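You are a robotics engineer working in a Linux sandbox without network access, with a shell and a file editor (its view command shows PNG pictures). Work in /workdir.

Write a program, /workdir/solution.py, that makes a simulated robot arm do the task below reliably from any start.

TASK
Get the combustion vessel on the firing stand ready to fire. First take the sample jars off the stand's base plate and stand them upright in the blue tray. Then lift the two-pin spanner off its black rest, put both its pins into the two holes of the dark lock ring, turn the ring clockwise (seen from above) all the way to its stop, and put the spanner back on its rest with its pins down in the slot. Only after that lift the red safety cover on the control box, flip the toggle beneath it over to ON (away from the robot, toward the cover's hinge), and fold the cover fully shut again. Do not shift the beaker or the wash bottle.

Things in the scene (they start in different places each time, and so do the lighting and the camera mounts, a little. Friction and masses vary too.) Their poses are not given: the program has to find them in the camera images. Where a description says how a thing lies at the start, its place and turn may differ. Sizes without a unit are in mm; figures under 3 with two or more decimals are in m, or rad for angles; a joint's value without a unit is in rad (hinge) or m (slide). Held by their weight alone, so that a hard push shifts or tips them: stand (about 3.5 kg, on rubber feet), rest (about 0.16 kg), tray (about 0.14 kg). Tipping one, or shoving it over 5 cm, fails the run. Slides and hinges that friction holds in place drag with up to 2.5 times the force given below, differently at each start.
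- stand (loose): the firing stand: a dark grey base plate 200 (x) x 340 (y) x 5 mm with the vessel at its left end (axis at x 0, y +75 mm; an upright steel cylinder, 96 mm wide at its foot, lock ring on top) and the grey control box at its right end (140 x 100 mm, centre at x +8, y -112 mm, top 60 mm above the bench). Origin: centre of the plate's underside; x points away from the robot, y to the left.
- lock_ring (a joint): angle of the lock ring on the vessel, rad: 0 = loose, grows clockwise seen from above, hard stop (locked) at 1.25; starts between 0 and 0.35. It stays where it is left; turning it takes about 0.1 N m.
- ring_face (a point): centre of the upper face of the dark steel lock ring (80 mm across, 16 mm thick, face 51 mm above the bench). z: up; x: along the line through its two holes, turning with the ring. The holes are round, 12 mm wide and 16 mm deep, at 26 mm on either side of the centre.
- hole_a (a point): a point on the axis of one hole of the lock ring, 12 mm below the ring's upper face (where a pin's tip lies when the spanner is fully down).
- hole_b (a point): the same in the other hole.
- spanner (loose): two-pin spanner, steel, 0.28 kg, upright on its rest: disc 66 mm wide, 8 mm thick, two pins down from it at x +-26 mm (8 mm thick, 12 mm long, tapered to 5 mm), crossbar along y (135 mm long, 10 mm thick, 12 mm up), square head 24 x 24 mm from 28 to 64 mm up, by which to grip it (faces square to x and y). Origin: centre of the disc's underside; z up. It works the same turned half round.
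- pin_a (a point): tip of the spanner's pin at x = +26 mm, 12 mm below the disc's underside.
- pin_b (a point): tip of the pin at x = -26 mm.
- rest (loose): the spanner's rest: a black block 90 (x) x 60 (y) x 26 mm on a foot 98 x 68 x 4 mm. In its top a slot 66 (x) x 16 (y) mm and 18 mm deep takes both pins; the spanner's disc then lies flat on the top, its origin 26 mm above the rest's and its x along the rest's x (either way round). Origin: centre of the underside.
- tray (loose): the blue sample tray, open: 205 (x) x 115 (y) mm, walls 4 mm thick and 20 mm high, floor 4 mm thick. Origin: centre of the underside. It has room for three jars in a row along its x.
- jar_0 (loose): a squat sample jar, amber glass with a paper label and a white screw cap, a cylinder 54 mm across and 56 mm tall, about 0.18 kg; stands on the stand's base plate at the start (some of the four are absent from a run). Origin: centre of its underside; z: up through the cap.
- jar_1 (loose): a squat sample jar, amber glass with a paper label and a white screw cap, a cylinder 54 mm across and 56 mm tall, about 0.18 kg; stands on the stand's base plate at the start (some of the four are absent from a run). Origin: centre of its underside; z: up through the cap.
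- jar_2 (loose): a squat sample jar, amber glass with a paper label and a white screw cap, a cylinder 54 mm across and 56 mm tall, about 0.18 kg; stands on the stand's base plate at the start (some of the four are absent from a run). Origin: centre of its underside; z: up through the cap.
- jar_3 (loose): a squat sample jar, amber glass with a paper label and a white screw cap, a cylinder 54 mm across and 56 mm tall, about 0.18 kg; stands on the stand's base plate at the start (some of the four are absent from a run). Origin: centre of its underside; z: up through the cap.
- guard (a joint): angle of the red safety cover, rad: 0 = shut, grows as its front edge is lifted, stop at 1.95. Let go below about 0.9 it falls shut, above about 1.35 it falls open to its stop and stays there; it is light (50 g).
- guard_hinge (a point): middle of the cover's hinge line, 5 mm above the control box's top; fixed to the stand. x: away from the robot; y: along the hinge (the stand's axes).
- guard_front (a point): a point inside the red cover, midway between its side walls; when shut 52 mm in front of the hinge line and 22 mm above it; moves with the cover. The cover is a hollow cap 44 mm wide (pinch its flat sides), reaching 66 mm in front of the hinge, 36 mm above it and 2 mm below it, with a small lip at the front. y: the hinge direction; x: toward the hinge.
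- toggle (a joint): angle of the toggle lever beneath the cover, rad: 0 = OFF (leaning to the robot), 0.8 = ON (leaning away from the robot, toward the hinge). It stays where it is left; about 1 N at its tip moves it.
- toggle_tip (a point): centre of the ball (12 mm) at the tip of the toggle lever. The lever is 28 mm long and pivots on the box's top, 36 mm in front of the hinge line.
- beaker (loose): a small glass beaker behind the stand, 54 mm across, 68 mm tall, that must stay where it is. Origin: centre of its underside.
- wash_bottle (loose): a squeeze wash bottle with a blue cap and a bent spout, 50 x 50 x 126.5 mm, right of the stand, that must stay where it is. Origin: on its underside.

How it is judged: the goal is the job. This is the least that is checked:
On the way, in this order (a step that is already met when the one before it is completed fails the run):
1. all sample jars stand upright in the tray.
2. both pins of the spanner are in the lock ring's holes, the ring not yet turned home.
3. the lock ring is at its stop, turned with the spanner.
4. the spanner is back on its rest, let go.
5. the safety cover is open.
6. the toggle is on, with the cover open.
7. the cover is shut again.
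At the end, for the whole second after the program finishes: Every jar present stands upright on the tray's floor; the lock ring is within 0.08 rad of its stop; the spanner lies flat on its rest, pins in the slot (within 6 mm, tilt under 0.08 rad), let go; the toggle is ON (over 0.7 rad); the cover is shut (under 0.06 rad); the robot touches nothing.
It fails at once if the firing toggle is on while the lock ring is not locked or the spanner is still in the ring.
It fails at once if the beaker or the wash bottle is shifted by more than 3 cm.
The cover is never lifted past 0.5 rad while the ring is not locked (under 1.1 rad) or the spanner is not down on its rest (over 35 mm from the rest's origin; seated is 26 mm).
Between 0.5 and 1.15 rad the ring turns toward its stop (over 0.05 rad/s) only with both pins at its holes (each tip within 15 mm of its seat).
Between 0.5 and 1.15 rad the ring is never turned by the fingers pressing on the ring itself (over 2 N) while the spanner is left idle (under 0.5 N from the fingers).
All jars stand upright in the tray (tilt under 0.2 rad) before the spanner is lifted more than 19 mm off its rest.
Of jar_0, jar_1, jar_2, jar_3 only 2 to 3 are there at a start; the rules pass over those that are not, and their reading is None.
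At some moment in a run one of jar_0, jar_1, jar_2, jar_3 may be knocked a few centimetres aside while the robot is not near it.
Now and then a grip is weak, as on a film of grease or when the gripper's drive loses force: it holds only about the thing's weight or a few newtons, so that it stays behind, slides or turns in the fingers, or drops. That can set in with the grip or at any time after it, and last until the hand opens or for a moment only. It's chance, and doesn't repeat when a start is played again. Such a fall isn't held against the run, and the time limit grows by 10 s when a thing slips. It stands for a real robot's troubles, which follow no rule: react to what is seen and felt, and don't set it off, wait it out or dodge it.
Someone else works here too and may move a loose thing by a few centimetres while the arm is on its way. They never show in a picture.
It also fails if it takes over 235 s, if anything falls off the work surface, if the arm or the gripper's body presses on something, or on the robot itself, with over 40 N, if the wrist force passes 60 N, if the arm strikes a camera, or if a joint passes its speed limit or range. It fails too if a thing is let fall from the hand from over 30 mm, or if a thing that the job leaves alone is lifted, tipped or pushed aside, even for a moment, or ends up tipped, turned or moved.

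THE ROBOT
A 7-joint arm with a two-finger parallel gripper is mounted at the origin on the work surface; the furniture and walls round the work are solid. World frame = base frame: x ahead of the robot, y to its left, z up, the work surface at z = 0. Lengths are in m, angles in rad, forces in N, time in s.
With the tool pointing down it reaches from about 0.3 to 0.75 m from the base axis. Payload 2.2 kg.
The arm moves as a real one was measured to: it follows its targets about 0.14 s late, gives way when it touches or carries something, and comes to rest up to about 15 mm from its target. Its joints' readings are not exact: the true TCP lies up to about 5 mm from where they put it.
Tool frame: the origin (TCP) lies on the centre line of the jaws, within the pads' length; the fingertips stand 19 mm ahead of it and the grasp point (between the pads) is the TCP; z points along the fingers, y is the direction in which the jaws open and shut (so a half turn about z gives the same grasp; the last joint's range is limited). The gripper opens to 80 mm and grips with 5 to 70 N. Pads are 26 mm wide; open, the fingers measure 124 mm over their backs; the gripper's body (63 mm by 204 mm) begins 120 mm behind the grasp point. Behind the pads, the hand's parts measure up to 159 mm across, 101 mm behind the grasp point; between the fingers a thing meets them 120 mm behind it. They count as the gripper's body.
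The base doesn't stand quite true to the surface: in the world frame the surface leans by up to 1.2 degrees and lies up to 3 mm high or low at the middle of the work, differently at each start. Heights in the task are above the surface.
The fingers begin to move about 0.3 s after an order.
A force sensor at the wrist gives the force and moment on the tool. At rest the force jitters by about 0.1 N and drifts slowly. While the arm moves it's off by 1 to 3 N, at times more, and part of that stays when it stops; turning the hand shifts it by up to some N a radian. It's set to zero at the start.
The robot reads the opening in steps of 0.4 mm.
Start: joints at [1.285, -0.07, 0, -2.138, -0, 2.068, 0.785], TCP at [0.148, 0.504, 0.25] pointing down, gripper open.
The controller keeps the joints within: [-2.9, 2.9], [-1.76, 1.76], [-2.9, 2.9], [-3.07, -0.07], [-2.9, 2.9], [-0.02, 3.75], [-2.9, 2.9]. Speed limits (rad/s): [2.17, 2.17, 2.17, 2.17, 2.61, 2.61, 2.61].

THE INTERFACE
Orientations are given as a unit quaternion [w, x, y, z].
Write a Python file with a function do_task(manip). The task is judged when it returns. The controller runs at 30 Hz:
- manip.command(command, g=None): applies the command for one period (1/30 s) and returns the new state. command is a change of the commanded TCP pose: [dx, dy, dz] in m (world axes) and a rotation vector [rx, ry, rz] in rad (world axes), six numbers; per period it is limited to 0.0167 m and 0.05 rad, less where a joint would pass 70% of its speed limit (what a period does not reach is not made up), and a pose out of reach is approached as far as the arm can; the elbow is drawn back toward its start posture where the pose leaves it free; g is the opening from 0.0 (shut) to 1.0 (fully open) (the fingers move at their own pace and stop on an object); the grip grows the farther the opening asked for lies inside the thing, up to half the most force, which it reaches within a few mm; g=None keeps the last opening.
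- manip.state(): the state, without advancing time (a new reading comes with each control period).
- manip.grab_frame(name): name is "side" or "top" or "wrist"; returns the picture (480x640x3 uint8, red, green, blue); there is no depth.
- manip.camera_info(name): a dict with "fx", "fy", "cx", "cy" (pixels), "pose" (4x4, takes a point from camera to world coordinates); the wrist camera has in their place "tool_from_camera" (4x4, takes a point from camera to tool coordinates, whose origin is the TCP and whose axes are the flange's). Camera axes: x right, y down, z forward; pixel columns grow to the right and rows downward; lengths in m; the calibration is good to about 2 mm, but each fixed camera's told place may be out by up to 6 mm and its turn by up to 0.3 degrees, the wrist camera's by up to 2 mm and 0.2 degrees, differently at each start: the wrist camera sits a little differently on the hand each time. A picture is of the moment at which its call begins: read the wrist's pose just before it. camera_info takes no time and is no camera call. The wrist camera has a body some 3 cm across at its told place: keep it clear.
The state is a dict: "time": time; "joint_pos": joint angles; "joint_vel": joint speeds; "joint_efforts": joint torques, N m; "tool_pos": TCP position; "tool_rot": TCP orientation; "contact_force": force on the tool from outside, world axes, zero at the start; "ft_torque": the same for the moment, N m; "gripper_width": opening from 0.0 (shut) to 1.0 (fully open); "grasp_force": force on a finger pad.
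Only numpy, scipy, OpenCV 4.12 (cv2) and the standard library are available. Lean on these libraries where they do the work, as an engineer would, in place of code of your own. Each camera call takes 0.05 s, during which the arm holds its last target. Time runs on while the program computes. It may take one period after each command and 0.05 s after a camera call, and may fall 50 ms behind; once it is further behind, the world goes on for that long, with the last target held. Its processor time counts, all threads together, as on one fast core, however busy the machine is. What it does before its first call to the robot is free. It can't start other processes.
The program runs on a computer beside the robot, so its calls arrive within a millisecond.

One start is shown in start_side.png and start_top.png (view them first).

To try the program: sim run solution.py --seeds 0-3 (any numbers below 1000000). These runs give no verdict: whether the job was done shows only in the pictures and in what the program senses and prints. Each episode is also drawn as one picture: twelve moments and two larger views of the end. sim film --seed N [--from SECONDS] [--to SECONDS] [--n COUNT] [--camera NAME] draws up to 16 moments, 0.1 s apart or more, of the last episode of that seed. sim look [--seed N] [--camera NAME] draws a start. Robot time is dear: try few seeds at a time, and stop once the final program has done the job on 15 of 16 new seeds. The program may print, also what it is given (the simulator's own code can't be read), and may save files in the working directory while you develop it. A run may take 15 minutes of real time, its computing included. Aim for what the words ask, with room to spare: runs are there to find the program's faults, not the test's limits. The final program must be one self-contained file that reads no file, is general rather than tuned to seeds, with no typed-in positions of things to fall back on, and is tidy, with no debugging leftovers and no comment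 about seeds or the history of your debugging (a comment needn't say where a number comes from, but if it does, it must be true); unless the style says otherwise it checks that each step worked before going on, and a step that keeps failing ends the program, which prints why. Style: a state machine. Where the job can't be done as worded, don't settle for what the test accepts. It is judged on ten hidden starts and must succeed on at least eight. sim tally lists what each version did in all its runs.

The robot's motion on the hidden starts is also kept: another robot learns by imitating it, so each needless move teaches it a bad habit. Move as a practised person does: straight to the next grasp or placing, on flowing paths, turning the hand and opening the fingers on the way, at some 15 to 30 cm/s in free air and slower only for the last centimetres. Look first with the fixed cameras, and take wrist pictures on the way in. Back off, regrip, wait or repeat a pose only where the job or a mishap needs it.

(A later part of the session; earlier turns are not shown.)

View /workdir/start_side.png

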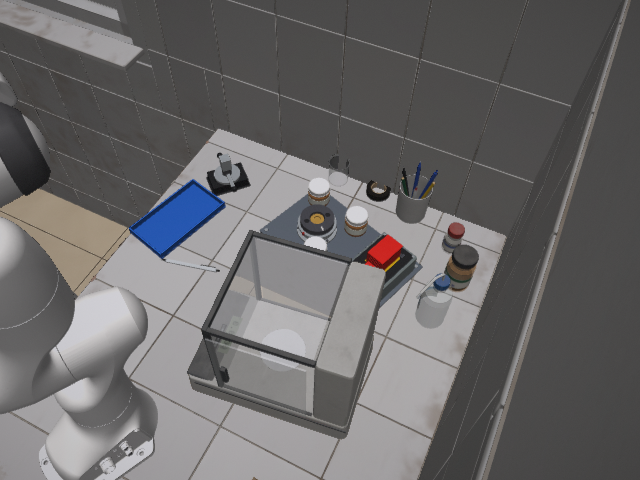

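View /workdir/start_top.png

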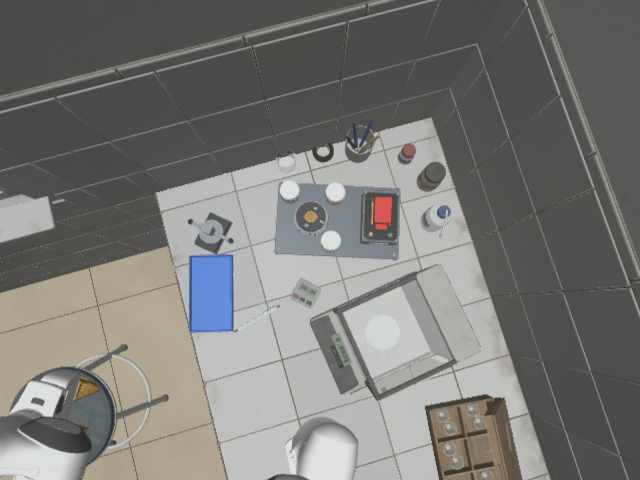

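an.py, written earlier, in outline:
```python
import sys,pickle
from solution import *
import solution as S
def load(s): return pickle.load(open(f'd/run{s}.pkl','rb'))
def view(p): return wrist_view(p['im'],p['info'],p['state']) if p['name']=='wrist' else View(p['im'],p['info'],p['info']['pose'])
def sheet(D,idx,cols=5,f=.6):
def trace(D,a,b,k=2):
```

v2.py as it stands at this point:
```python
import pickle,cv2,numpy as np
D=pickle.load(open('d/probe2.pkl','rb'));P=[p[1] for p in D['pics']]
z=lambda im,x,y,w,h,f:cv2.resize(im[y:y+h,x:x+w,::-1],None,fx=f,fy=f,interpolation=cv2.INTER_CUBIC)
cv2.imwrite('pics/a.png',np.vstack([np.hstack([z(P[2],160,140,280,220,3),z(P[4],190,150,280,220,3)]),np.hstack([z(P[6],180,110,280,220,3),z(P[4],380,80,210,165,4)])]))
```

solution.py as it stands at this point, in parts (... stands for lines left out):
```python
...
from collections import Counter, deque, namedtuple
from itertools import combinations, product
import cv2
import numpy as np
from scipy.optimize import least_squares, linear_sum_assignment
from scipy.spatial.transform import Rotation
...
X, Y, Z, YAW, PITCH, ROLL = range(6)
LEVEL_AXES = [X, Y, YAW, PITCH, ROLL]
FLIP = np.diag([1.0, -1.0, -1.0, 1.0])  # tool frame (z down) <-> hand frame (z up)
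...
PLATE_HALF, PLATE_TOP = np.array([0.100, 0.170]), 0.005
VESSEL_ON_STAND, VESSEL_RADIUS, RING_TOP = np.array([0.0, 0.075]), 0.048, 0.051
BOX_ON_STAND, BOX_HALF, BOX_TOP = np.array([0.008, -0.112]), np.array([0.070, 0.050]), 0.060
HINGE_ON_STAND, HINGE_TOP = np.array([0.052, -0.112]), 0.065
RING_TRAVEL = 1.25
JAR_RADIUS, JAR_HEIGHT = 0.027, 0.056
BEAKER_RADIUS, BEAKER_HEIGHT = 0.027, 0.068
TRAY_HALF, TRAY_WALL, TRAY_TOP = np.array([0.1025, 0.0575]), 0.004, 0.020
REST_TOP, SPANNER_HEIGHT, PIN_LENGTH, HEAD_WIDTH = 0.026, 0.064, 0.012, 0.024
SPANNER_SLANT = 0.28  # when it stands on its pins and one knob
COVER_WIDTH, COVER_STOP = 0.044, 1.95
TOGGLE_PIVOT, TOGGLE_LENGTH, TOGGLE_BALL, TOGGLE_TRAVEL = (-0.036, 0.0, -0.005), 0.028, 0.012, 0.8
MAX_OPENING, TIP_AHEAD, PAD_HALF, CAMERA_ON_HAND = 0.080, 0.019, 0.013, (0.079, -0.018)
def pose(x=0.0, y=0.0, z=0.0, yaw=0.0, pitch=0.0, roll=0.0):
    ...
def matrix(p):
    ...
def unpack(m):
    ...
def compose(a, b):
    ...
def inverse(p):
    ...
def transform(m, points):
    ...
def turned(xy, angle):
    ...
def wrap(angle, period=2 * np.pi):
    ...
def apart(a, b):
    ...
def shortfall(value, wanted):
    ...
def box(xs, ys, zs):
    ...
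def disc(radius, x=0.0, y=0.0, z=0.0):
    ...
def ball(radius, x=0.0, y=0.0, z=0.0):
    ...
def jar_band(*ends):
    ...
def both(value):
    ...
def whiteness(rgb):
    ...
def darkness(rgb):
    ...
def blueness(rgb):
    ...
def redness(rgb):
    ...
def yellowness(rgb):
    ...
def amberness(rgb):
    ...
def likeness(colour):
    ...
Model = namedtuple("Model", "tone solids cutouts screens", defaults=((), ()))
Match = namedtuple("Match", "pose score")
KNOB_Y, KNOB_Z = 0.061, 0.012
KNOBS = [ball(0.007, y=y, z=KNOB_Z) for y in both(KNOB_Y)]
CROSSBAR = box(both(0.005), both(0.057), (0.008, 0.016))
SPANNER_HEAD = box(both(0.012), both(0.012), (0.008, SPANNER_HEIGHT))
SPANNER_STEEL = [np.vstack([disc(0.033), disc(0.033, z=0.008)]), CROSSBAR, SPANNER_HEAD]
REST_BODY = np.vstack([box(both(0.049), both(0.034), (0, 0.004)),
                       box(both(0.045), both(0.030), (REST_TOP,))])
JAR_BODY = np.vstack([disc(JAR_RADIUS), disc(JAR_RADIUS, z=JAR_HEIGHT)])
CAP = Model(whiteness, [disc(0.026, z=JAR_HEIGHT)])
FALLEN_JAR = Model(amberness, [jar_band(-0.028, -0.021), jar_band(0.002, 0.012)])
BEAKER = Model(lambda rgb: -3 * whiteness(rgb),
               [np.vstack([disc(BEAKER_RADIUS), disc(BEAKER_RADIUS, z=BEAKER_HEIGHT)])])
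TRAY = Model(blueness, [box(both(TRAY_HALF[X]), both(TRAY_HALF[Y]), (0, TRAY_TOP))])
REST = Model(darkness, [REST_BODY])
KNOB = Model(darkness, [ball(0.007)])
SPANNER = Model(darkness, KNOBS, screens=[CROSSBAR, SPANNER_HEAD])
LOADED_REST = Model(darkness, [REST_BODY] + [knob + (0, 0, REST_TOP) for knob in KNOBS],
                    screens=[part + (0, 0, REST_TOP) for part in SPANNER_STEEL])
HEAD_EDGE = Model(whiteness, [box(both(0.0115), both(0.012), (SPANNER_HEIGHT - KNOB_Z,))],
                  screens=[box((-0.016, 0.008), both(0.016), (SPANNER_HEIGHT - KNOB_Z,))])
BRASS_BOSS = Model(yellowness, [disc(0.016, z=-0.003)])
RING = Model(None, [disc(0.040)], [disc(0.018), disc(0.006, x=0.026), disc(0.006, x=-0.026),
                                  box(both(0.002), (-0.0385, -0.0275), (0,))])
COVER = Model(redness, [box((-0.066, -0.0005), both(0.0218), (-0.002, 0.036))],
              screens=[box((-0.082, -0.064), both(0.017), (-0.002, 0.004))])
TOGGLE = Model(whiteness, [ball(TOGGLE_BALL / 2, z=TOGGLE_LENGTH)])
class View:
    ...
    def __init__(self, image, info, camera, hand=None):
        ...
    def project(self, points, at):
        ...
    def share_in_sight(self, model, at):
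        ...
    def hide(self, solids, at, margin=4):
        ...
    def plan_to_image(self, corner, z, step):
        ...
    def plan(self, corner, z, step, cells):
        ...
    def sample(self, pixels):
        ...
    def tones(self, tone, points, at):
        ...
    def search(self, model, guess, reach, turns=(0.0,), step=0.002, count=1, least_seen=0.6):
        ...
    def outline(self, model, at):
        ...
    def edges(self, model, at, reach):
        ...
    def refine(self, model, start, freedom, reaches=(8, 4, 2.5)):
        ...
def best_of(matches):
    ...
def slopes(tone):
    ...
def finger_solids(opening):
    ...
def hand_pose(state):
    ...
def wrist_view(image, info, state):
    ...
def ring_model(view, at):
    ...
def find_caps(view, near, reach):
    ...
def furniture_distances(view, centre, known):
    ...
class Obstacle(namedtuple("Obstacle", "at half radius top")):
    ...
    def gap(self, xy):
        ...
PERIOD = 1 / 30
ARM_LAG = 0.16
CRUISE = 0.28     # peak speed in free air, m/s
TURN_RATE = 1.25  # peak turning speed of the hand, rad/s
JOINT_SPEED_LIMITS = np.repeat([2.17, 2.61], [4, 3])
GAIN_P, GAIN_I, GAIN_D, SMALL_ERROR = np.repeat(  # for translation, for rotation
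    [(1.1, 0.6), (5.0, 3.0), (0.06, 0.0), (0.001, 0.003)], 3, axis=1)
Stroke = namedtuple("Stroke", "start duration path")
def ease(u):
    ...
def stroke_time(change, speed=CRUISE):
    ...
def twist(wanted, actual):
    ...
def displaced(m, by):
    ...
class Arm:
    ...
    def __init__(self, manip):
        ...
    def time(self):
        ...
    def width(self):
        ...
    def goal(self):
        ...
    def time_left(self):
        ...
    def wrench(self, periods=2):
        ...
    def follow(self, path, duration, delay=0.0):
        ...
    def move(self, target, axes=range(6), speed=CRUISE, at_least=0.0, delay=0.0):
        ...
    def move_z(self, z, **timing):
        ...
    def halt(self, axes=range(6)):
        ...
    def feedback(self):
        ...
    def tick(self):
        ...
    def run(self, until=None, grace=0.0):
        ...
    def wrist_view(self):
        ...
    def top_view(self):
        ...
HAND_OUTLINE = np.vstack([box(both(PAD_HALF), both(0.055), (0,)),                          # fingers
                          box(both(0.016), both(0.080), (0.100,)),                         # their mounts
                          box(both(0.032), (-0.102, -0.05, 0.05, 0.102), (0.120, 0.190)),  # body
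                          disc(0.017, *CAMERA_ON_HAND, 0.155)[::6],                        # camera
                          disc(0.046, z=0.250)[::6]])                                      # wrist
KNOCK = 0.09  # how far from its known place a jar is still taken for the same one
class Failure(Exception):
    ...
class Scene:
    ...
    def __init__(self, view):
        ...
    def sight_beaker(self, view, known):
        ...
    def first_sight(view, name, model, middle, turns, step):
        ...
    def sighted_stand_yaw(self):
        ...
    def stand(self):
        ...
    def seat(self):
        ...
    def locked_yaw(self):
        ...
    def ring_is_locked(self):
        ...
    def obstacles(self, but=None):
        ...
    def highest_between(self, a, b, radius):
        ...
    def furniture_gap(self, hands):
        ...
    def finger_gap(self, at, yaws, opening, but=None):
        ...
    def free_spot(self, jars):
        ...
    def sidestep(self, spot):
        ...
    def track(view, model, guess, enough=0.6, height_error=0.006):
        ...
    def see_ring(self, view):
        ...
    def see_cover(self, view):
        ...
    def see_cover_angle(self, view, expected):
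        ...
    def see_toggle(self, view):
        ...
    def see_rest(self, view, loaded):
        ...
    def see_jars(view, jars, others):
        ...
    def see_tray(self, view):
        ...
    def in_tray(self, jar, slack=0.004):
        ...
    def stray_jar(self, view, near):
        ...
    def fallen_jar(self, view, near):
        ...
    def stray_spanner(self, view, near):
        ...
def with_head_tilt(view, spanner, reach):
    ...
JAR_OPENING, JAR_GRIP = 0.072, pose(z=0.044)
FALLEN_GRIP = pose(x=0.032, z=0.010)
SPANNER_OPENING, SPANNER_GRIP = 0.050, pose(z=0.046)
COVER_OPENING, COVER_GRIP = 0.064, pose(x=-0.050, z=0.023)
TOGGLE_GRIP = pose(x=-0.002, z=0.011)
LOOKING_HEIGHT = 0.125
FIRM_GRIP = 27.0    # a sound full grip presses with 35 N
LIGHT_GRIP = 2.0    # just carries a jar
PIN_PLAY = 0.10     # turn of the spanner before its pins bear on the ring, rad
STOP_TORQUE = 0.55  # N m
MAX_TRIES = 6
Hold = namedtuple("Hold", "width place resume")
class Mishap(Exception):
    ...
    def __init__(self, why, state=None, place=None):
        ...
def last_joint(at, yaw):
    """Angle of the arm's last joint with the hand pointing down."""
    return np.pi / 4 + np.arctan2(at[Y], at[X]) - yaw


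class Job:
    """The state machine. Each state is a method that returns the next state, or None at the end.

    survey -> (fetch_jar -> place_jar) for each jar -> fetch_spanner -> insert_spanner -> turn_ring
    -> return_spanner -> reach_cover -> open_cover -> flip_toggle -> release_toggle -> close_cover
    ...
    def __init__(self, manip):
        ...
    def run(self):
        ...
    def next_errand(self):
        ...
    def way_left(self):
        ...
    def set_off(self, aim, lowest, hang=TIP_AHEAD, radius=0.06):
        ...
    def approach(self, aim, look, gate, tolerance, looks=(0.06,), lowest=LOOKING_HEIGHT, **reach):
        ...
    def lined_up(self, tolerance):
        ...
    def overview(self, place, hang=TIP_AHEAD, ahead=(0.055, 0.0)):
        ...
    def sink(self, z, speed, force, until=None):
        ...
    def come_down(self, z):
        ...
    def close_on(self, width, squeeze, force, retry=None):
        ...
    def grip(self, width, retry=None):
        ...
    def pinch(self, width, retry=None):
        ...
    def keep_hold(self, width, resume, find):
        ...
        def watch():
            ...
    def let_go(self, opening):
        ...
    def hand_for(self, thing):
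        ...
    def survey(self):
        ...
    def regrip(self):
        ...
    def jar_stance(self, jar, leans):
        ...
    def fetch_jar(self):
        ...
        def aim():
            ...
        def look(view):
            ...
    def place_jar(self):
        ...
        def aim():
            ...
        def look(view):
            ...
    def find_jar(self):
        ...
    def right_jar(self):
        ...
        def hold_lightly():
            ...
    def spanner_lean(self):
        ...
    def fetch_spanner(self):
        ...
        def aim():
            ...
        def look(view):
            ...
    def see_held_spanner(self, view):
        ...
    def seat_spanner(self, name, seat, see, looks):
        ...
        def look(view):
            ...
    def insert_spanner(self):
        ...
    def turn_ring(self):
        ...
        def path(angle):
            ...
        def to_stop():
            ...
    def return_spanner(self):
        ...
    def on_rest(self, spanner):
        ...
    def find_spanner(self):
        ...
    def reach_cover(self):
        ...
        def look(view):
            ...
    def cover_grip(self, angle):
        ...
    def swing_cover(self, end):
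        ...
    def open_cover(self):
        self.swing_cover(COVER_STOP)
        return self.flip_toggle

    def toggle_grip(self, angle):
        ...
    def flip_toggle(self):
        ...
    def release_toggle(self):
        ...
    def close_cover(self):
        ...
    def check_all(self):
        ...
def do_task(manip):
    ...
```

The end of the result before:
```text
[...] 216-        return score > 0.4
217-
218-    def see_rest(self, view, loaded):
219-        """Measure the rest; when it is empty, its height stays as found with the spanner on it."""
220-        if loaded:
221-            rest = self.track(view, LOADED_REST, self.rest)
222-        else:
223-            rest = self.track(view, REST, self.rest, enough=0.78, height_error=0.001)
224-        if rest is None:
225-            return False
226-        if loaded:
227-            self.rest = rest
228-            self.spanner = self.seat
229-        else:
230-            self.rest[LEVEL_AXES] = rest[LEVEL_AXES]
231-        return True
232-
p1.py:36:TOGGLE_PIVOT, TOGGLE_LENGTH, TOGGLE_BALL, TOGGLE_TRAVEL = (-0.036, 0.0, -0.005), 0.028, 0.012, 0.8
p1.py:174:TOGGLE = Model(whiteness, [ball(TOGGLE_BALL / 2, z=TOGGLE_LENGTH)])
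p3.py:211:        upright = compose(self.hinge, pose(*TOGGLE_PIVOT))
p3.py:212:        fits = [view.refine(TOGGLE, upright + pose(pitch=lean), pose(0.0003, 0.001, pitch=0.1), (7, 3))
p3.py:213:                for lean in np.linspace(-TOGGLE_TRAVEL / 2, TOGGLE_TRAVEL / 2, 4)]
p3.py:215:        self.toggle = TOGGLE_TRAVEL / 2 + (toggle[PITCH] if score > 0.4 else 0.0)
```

```bash
cd /workdir && sed -n 95,260p p1.py; cat p2.py | head -150; ls d | head -80
```

```bash
cd /workdir && cat > t_tog.py <<'E'
from an import *
import glob,re
out=[];ims=[]
for f in sorted(glob.glob('d/run*.pkl')):
    s=int(re.findall(r'\d+',f)[0]); D=load(s)
    P=D['pics']
    for i,p in enumerate(P):
        T=[x for x in p['fits'] if x[0]=='TOGGLE']
        if T:
            best=max(T,key=lambda x:x[2])
            up=T[0][1]*pose(1,1,1,1)
            out.append((s,'on',p['im'],p['info'],p['state'],up))
            if P[i-1]['phase']=='flip_toggle' and not any(o[0]==s and o[1]=='off' for o in out): q=P[i-1]; out.append((s,'off',q['im'],q['info'],q['state'],up))
            print(s,i,best[1][4].round(2),round(best[2],2))
pickle.dump(out,open('d/tog.pk','wb'))
for s,k,im,info,st,up in out:
    v=wrist_view(im,info,st); c=v.project(np.array([[0,0,.012]]),up)[0].astype(int)
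    a=cv2.getRectSubPix(im,(110,110),tuple(map(float,c)))[:,:,::-1]; a=cv2.resize(a,(165,165)); cv2.putText(a,f'{s}{k}',(2,14),0,.5,(255,0,255)); ims.append(a)
while len(ims)%10: ims.append(ims[0]*0)
cv2.imwrite('pics/a.png',np.vstack([np.hstack(ims[i:i+10]) for i in range(0,len(ims),10)]))
E
python3 t_tog.py
```

View /workdir/pics/a.png

```text

def ball(radius, x=0.0, y=0.0, z=0.0):
    slices = np.linspace(-1.4, 1.4, 11)
    return np.vstack([disc(radius * np.cos(a), x, y, z + radius * np.sin(a)) for a in slices])


def jar_band(*ends):
    """The upper side of a band round a lying jar: origin at the jar's centre, x toward its cap."""
    return np.array([(x, JAR_RADIUS * np.sin(a), JAR_RADIUS * np.cos(a))
                     for x in ends for a in np.linspace(-1.2, 1.2, 13)])


def both(value):
    return -value, value


# ---------------------------------------------------------------- vision

def whiteness(rgb):
    return np.minimum(np.minimum(rgb[..., 0], rgb[..., 1]), rgb[..., 2])


def darkness(rgb):
    return -np.minimum(np.maximum(np.maximum(rgb[..., 0], rgb[..., 1]), rgb[..., 2]), 150)


def blueness(rgb):
    return 200 * np.clip((rgb[..., 2] - rgb[..., 0]) / (rgb[..., 2] + 15), 0.2, 0.55)


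def redness(rgb):
    return 200 * np.clip((rgb[..., 0] - rgb[..., 1]) / (rgb[..., 0] + 15), 0.25, 0.55)


def yellowness(rgb):
    return np.clip(np.minimum(rgb[..., 0], rgb[..., 1]) - rgb[..., 2], 0, 60)


def amberness(rgb):
    steps = (rgb[..., :2] - rgb[..., 1:]) / (rgb[..., :2] + 15)
    return 300 * np.clip(steps.min(axis=-1), 0.1, 0.3)


def likeness(colour):
    return lambda rgb: -2 * np.minimum(np.abs(rgb - colour).mean(axis=-1), 30)


# A model is what the camera sees of a thing: convex solids less convex cutouts (as vertices),
# inside whose outline the tone, a function of colour, is higher than outside. Where one of the
# screens is in the way, the outline is not used.
Model = namedtuple("Model", "tone solids cutouts screens", defaults=((), ()))
Match = namedtuple("Match", "pose score")

KNOB_Y, KNOB_Z = 0.061, 0.012
KNOBS = [ball(0.007, y=y, z=KNOB_Z) for y in both(KNOB_Y)]
CROSSBAR = box(both(0.005), both(0.057), (0.008, 0.016))
SPANNER_HEAD = box(both(0.012), both(0.012), (0.008, SPANNER_HEIGHT))
SPANNER_STEEL = [np.vstack([disc(0.033), disc(0.033, z=0.008)]), CROSSBAR, SPANNER_HEAD]
REST_BODY = np.vstack([box(both(0.049), both(0.034), (0, 0.004)),
                       box(both(0.045), both(0.030), (REST_TOP,))])
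JAR_BODY = np.vstack([disc(JAR_RADIUS), disc(JAR_RADIUS, z=JAR_HEIGHT)])

CAP = Model(whiteness, [disc(0.026, z=JAR_HEIGHT)])
FALLEN_JAR = Model(amberness, [jar_band(-0.028, -0.021), jar_band(0.002, 0.012)])
BEAKER = Model(lambda rgb: -3 * whiteness(rgb),
               [np.vstack([disc(BEAKER_RADIUS), disc(BEAKER_RADIUS, z=BEAKER_HEIGHT)])])
TRAY = Model(blueness, [box(both(TRAY_HALF[X]), both(TRAY_HALF[Y]), (0, TRAY_TOP))])
REST = Model(darkness, [REST_BODY])
KNOB = Model(darkness, [ball(0.007)])
SPANNER = Model(darkness, KNOBS, screens=[CROSSBAR, SPANNER_HEAD])
LOADED_REST = Model(darkness, [REST_BODY] + [knob + (0, 0, REST_TOP) for knob in KNOBS],
                    screens=[part + (0, 0, REST_TOP) for part in SPANNER_STEEL])
HEAD_EDGE = Model(whiteness, [box(both(0.0115), both(0.012), (SPANNER_HEIGHT - KNOB_Z,))],
                  screens=[box((-0.016, 0.008), both(0.016), (SPANNER_HEIGHT - KNOB_Z,))])
BRASS_BOSS = Model(yellowness, [disc(0.016, z=-0.003)])
RING = Model(None, [disc(0.040)], [disc(0.018), disc(0.006, x=0.026), disc(0.006, x=-0.026),
                                  box(both(0.002), (-0.0385, -0.0275), (0,))])
COVER = Model(redness, [box((-0.066, -0.0005), both(0.0218), (-0.002, 0.036))],
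              screens=[box((-0.082, -0.064), both(0.017), (-0.002, 0.004))])
TOGGLE = Model(whiteness, [ball(TOGGLE_BALL / 2, z=TOGGLE_LENGTH)])


class View:
    """One picture, with the camera's pose and a mask of the pixels that are hidden."""

    def __init__(self, image, info, camera, hand=None):
        self.image = image
        self.soft = cv2.GaussianBlur(image, (0, 0), 0.7 if "pose" in info else 1.5)
        self.hidden = np.zeros(image.shape[:2], np.uint8)
        lens = np.array([[info["fx"], 0, info["cx"]], [0, info["fy"], info["cy"]], [0, 0, 1]])
        self.projection = lens @ np.linalg.inv(camera)[:3]
        self.aim_point = camera[:2, 3] - camera[:2, 2] * camera[2, 3] / camera[2, 2]
        self.hand = hand

    def project(self, points, at):
        p = transform(self.projection @ matrix(at), points)
        return p[:, :2] / np.maximum(p[:, 2:], 0.01)

    def share_in_sight(self, model, at):
        points, _ = self.outline(model, at)
        return self.sample(self.project(points, at)[None])[1].mean() if len(points) else 0.0

    def hide(self, solids, at, margin=4):
        for solid in solids:
            hull = cv2.convexHull(np.int32(self.project(solid, at)))
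            cv2.fillConvexPoly(self.hidden, hull, 1)
            cv2.polylines(self.hidden, [hull], True, 1, 2 * margin)

    def plan_to_image(self, corner, z, step):
        """Homography from a grid on a level plane (columns along x, rows along y)."""
        return self.projection @ np.array([[step, 0, corner[X]], [0, step, corner[Y]],
                                           [0, 0, z], [0, 0, 1]])

    def plan(self, corner, z, step, cells):
        """The picture as seen from straight above, and which of its cells are in sight."""
        h = self.plan_to_image(corner, z, step)
        flags = cv2.INTER_LINEAR | cv2.WARP_INVERSE_MAP
        rgb = cv2.warpPerspective(self.soft, h, (cells, cells), flags=flags)
        seen = cv2.warpPerspective(1 - self.hidden, h, (cells, cells), flags=flags)
        return np.float32(rgb), np.float32(cv2.erode(seen, None))

    def sample(self, pixels):
        """Colours at an array of pixel positions, and whether each is in sight."""
        grid = np.float32(pixels)
        rgb = cv2.remap(self.image, grid, None, cv2.INTER_LINEAR)
        hidden = cv2.remap(self.hidden, grid, None, cv2.INTER_NEAREST, borderValue=1)
        return np.float32(rgb), hidden == 0

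    def tones(self, tone, points, at):
        rgb, seen = self.sample(self.project(points, at)[None])
        return tone(rgb)[seen]

    def search(self, model, guess, reach, turns=(0.0,), step=0.002, count=1, least_seen=0.6):
        """Best matches of the model's edge directions within reach of a guess, best first."""
        top = transform(matrix(guess), np.vstack(model.solids))
        half = int(np.hypot(*(top[:, :2] - guess[:2]).T).max() / step) + 6
        span = int(reach / step)
        z = top[:, Z].max()
        rgb, seen = self.plan(guess[:2] - (half + span) * step, z, step, 2 * (half + span) + 1)
        field = slopes(model.tone(rgb))
        field *= (seen / np.hypot(np.hypot(field[..., 0], field[..., 1]), 3.0))[..., None]
        to_plan = np.linalg.inv(self.plan_to_image(guess[:2] - half * step, z, step))
        scores = []
        for turn in turns:
            shape = np.zeros((2 * half + 1,) * 2, np.uint8)
            for parts, fill in ((model.solids, 255), (model.cutouts, 0), (model.screens, 0)):
                for part in parts:
                    hull = cv2.convexHull(np.float32(self.project(part, guess + pose(yaw=turn))))
                    corners = np.int32(16 * cv2.perspectiveTransform(hull, to_plan))
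                    cv2.fillConvexPoly(shape, corners, fill, cv2.LINE_8, 4)
            kernel = slopes(np.float32(shape))
            weight = np.hypot(kernel[..., 0], kernel[..., 1])
            in_sight = weight.sum()
            if not seen.all():
                in_sight = np.maximum(cv2.matchTemplate(seen, weight, cv2.TM_CCORR), least_seen * in_sight)
            scores.append(cv2.matchTemplate(field, kernel, cv2.TM_CCORR) / in_sight)
        scores = np.array(scores)
        best, matches = scores.max(axis=0), []
        for _ in range(count):
            _, score, _, (col, row) = cv2.minMaxLoc(best)
            shift = pose((col - span) * step, (row - span) * step, 0, turns[scores[:, row, col].argmax()])
            matches.append(Match(guess + shift, score))
            cv2.circle(best, (col, row), int(0.045 / step), -1.0, -1)
        return matches

    def outline(self, model, at):


class Obstacle(namedtuple("Obstacle", "at half radius top")):
    """An upright rounded box; top is its height above the origin of its pose."""

    def gap(self, xy):
        local = np.abs(turned(xy - self.at[:2], -self.at[YAW]))
        return np.linalg.norm(np.maximum(local - self.half, 0), axis=-1) - self.radius


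# ---------------------------------------------------------------- motion

PERIOD = 1 / 30
ARM_LAG = 0.16
CRUISE = 0.28     # peak speed in free air, m/s
TURN_RATE = 1.25  # peak turning speed of the hand, rad/s
JOINT_SPEED_LIMITS = np.repeat([2.17, 2.61], [4, 3])
GAIN_P, GAIN_I, GAIN_D, SMALL_ERROR = np.repeat(  # for translation, for rotation
    [(1.1, 0.6), (5.0, 3.0), (0.06, 0.0), (0.001, 0.003)], 3, axis=1)
Stroke = namedtuple("Stroke", "start duration path")


def ease(u):
    u = min(max(u, 0.0), 1.0)
    return u * u * (3 - 2 * u) * 0.5 + u ** 3 * (10 - 15 * u + 6 * u * u) * 0.5


def stroke_time(change, speed=CRUISE):
    distance = np.linalg.norm(change[:3])
    return max(1.7 * distance / speed, 1.7 * np.linalg.norm(change[3:]) / TURN_RATE,
               0.3 + 1.8 * np.sqrt(distance))


def twist(wanted, actual):
    """Translation and rotation vector (world axes) that take one pose matrix to another."""
    turn = Rotation.from_matrix(wanted[:3, :3] @ actual[:3, :3].T).as_rotvec()
    return np.r_[wanted[:3, 3] - actual[:3, 3], turn]


def displaced(m, by):
    moved = np.eye(4)
    moved[:3, :3] = Rotation.from_rotvec(by[3:]).as_matrix() @ m[:3, :3]
    moved[:3, 3] = m[:3, 3] + by[:3]
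    return moved


class Arm:
    """Moves the hand along a sum of overlapping smooth strokes.

    Joint friction leaves the arm some mm off its target, so a trim is learnt from the tracking
    error. The trim is frozen while the hand is held by something (compliant). The strokes' clock
    slows down before a joint gets so fast that the controller would cut a command short.
    """

    def __init__(self, manip):
        self.manip = manip
        self.state = manip.state()
        self.hand = hand_pose(self.state)
        self.origin = self.hand.copy()
        self.reference = self.hand.copy()
        self.commanded = matrix(self.hand)
        self.strokes = []
        self.clock, self.pace = 0.0, 1.0
        self.trail = deque([(self.time, *self.hand)], maxlen=15)
        self.wrenches = deque([np.zeros(6)], maxlen=8)
        self.trim = np.zeros(6)
        self.error = np.zeros(6)
        self.compliant = False
        self.opening = MAX_OPENING
        self.watch = None

    @property
    def time(self):
        return self.state["time"]

    @property
    def width(self):
        return self.state["gripper_width"] * MAX_OPENING

    @property
    def goal(self):
        return self.origin + sum(s.path(1.0) for s in self.strokes)

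    @property
    def time_left(self):
        return max((s.start + s.duration - self.clock for s in self.strokes), default=0.0)

    def wrench(self, periods=2):
        """Mean force and moment on the tool over the last periods."""
        return np.mean(list(self.wrenches)[-periods:], axis=0)

    def follow(self, path, duration, delay=0.0):
        """Add a stroke along path(0..1), taken relative to the path's start."""
        first = path(0.0)
        self.strokes.append(Stroke(self.clock + delay, duration, lambda u: path(u) - first))

    def move(self, target, axes=range(6), speed=CRUISE, at_least=0.0, delay=0.0):
        """Add a straight stroke that brings the given axes of the goal to the target."""
        change, axes = np.zeros(6), list(axes)
        change[axes] = (target - self.goal)[axes]
        self.follow(lambda u: u * change, max(stroke_time(change, speed), at_least), delay)

    def move_z(self, z, **timing):
        self.move(pose(z=z), [Z], **timing)

    def halt(self, axes=range(6)):
        """Drop all strokes and hold the given axes where the hand is now."""
        axes = list(axes)
        self.strokes = []
        self.origin = self.reference.copy()
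        self.origin[axes] = self.hand[axes]
        self.reference = self.origin.copy()
        self.error = np.zeros(6)
        self.trail = deque([(self.time, *self.origin)], maxlen=15)

    def feedback(self):
        """PID correction to the command; it integrates only on the axes that are nearly at rest."""
        trail = np.array(self.trail)
        due = matrix(np.array([np.interp(self.time - ARM_LAG, trail[:, 0], c) for c in trail.T[1:]]))
        error, before = twist(due, matrix(self.hand)), self.error
        self.error = error
        if not self.compliant:
            calm = 1 / (1 + (twist(matrix(self.reference), due) / (7 * SMALL_ERROR)) ** 2)
            rate = GAIN_I * (error + 1.6 * np.clip(error, -SMALL_ERROR, SMALL_ERROR))
            self.trim = np.clip(self.trim + PERIOD * calm * rate, -45 * SMALL_ERROR, 45 * SMALL_ERROR)
        return self.trim + GAIN_P * error + GAIN_D * (error - before) / PERIOD

    def tick(self):
        now = self.manip.state()["time"]
        load = np.max(np.abs(self.state["joint_vel"]) / JOINT_SPEED_LIMITS)
        self.pace += 0.3 * (np.interp(load, (0.48, 0.66), (1.0, 0.5)) - self.pace)
        self.clock += self.pace * (PERIOD + min(now - self.time, 0.6 * PERIOD))
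        for s in [s for s in self.strokes if self.clock >= s.start + s.duration]:
            self.origin = self.origin + s.path(1.0)
            self.strokes.remove(s)
        self.reference = self.origin + sum(s.path(ease((self.clock - s.start) / s.duration))
                                           for s in self.strokes)
        step = twist(displaced(matrix(self.reference), self.feedback()), self.commanded)
        step[:3] /= max(1.0, np.linalg.norm(step[:3]) / 0.015)
        step[3:] /= max(1.0, np.linalg.norm(step[3:]) / 0.048)
        self.commanded = displaced(self.commanded, step)
        self.state = self.manip.command(step, self.opening / MAX_OPENING)
        hand = hand_pose(self.state)
        hand[YAW] = self.hand[YAW] + wrap(hand[YAW] - self.hand[YAW])
        self.hand = hand
        self.trail.append((self.time, *self.reference))
        self.wrenches.append(np.r_[self.state["contact_force"], self.state["ft_torque"]])
        if self.watch:
            self.watch()

probe2.pkl
run0.pkl
run1.pkl
run10.pkl
run100.pkl
run103.pkl
run11.pkl
run12.pkl
run13.pkl
run14.pkl
run2.pkl
run3.pkl
run4.pkl
run406.pkl
run5.pkl
run501.pkl
run6.pkl
run600.pkl
run7.pkl
run8.pkl
run9.pkl
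s0.pkl
s1.pkl
s10.pkl
s11.pkl
s2.pkl
s3.pkl
s4.pkl
s5.pkl
s6.pkl
s7.pkl
s8.pkl
s9.pkl
top100.pkl
top200.pkl
top201.pkl
top202.pkl
top203.pkl
top204.pkl
top205.pkl
top206.pkl
top207.pkl
top208.pkl
top209.pkl
top210.pkl
top211.pkl
top212.pkl
top213.pkl
top214.pkl
top215.pkl
top216.pkl
top217.pkl
top218.pkl
top219.pkl
top220.pkl
top221.pkl
top222.pkl
top223.pkl
top224.pkl
top225.pkl
top226.pkl
top227.pkl
top228.pkl
top229.pkl
top230.pkl
top231.pkl
top232.pkl
top233.pkl
top234.pkl
top235.pkl
top236.pkl
top237.pkl
top238.pkl
top239.pkl
```

```text
11 35 0.42 0.62
12 23 0.38 0.67
13 27 0.42 0.67
5 22 0.42 0.67
501 28 0.44 0.67
6 27 0.38 0.71
600 23 0.42 0.38
600 25 0.41 0.29
600 27 0.4 0.36
600 29 0.41 0.42
7 22 0.39 0.71
8 34 0.41 0.71
9 29 0.39 0.67
```

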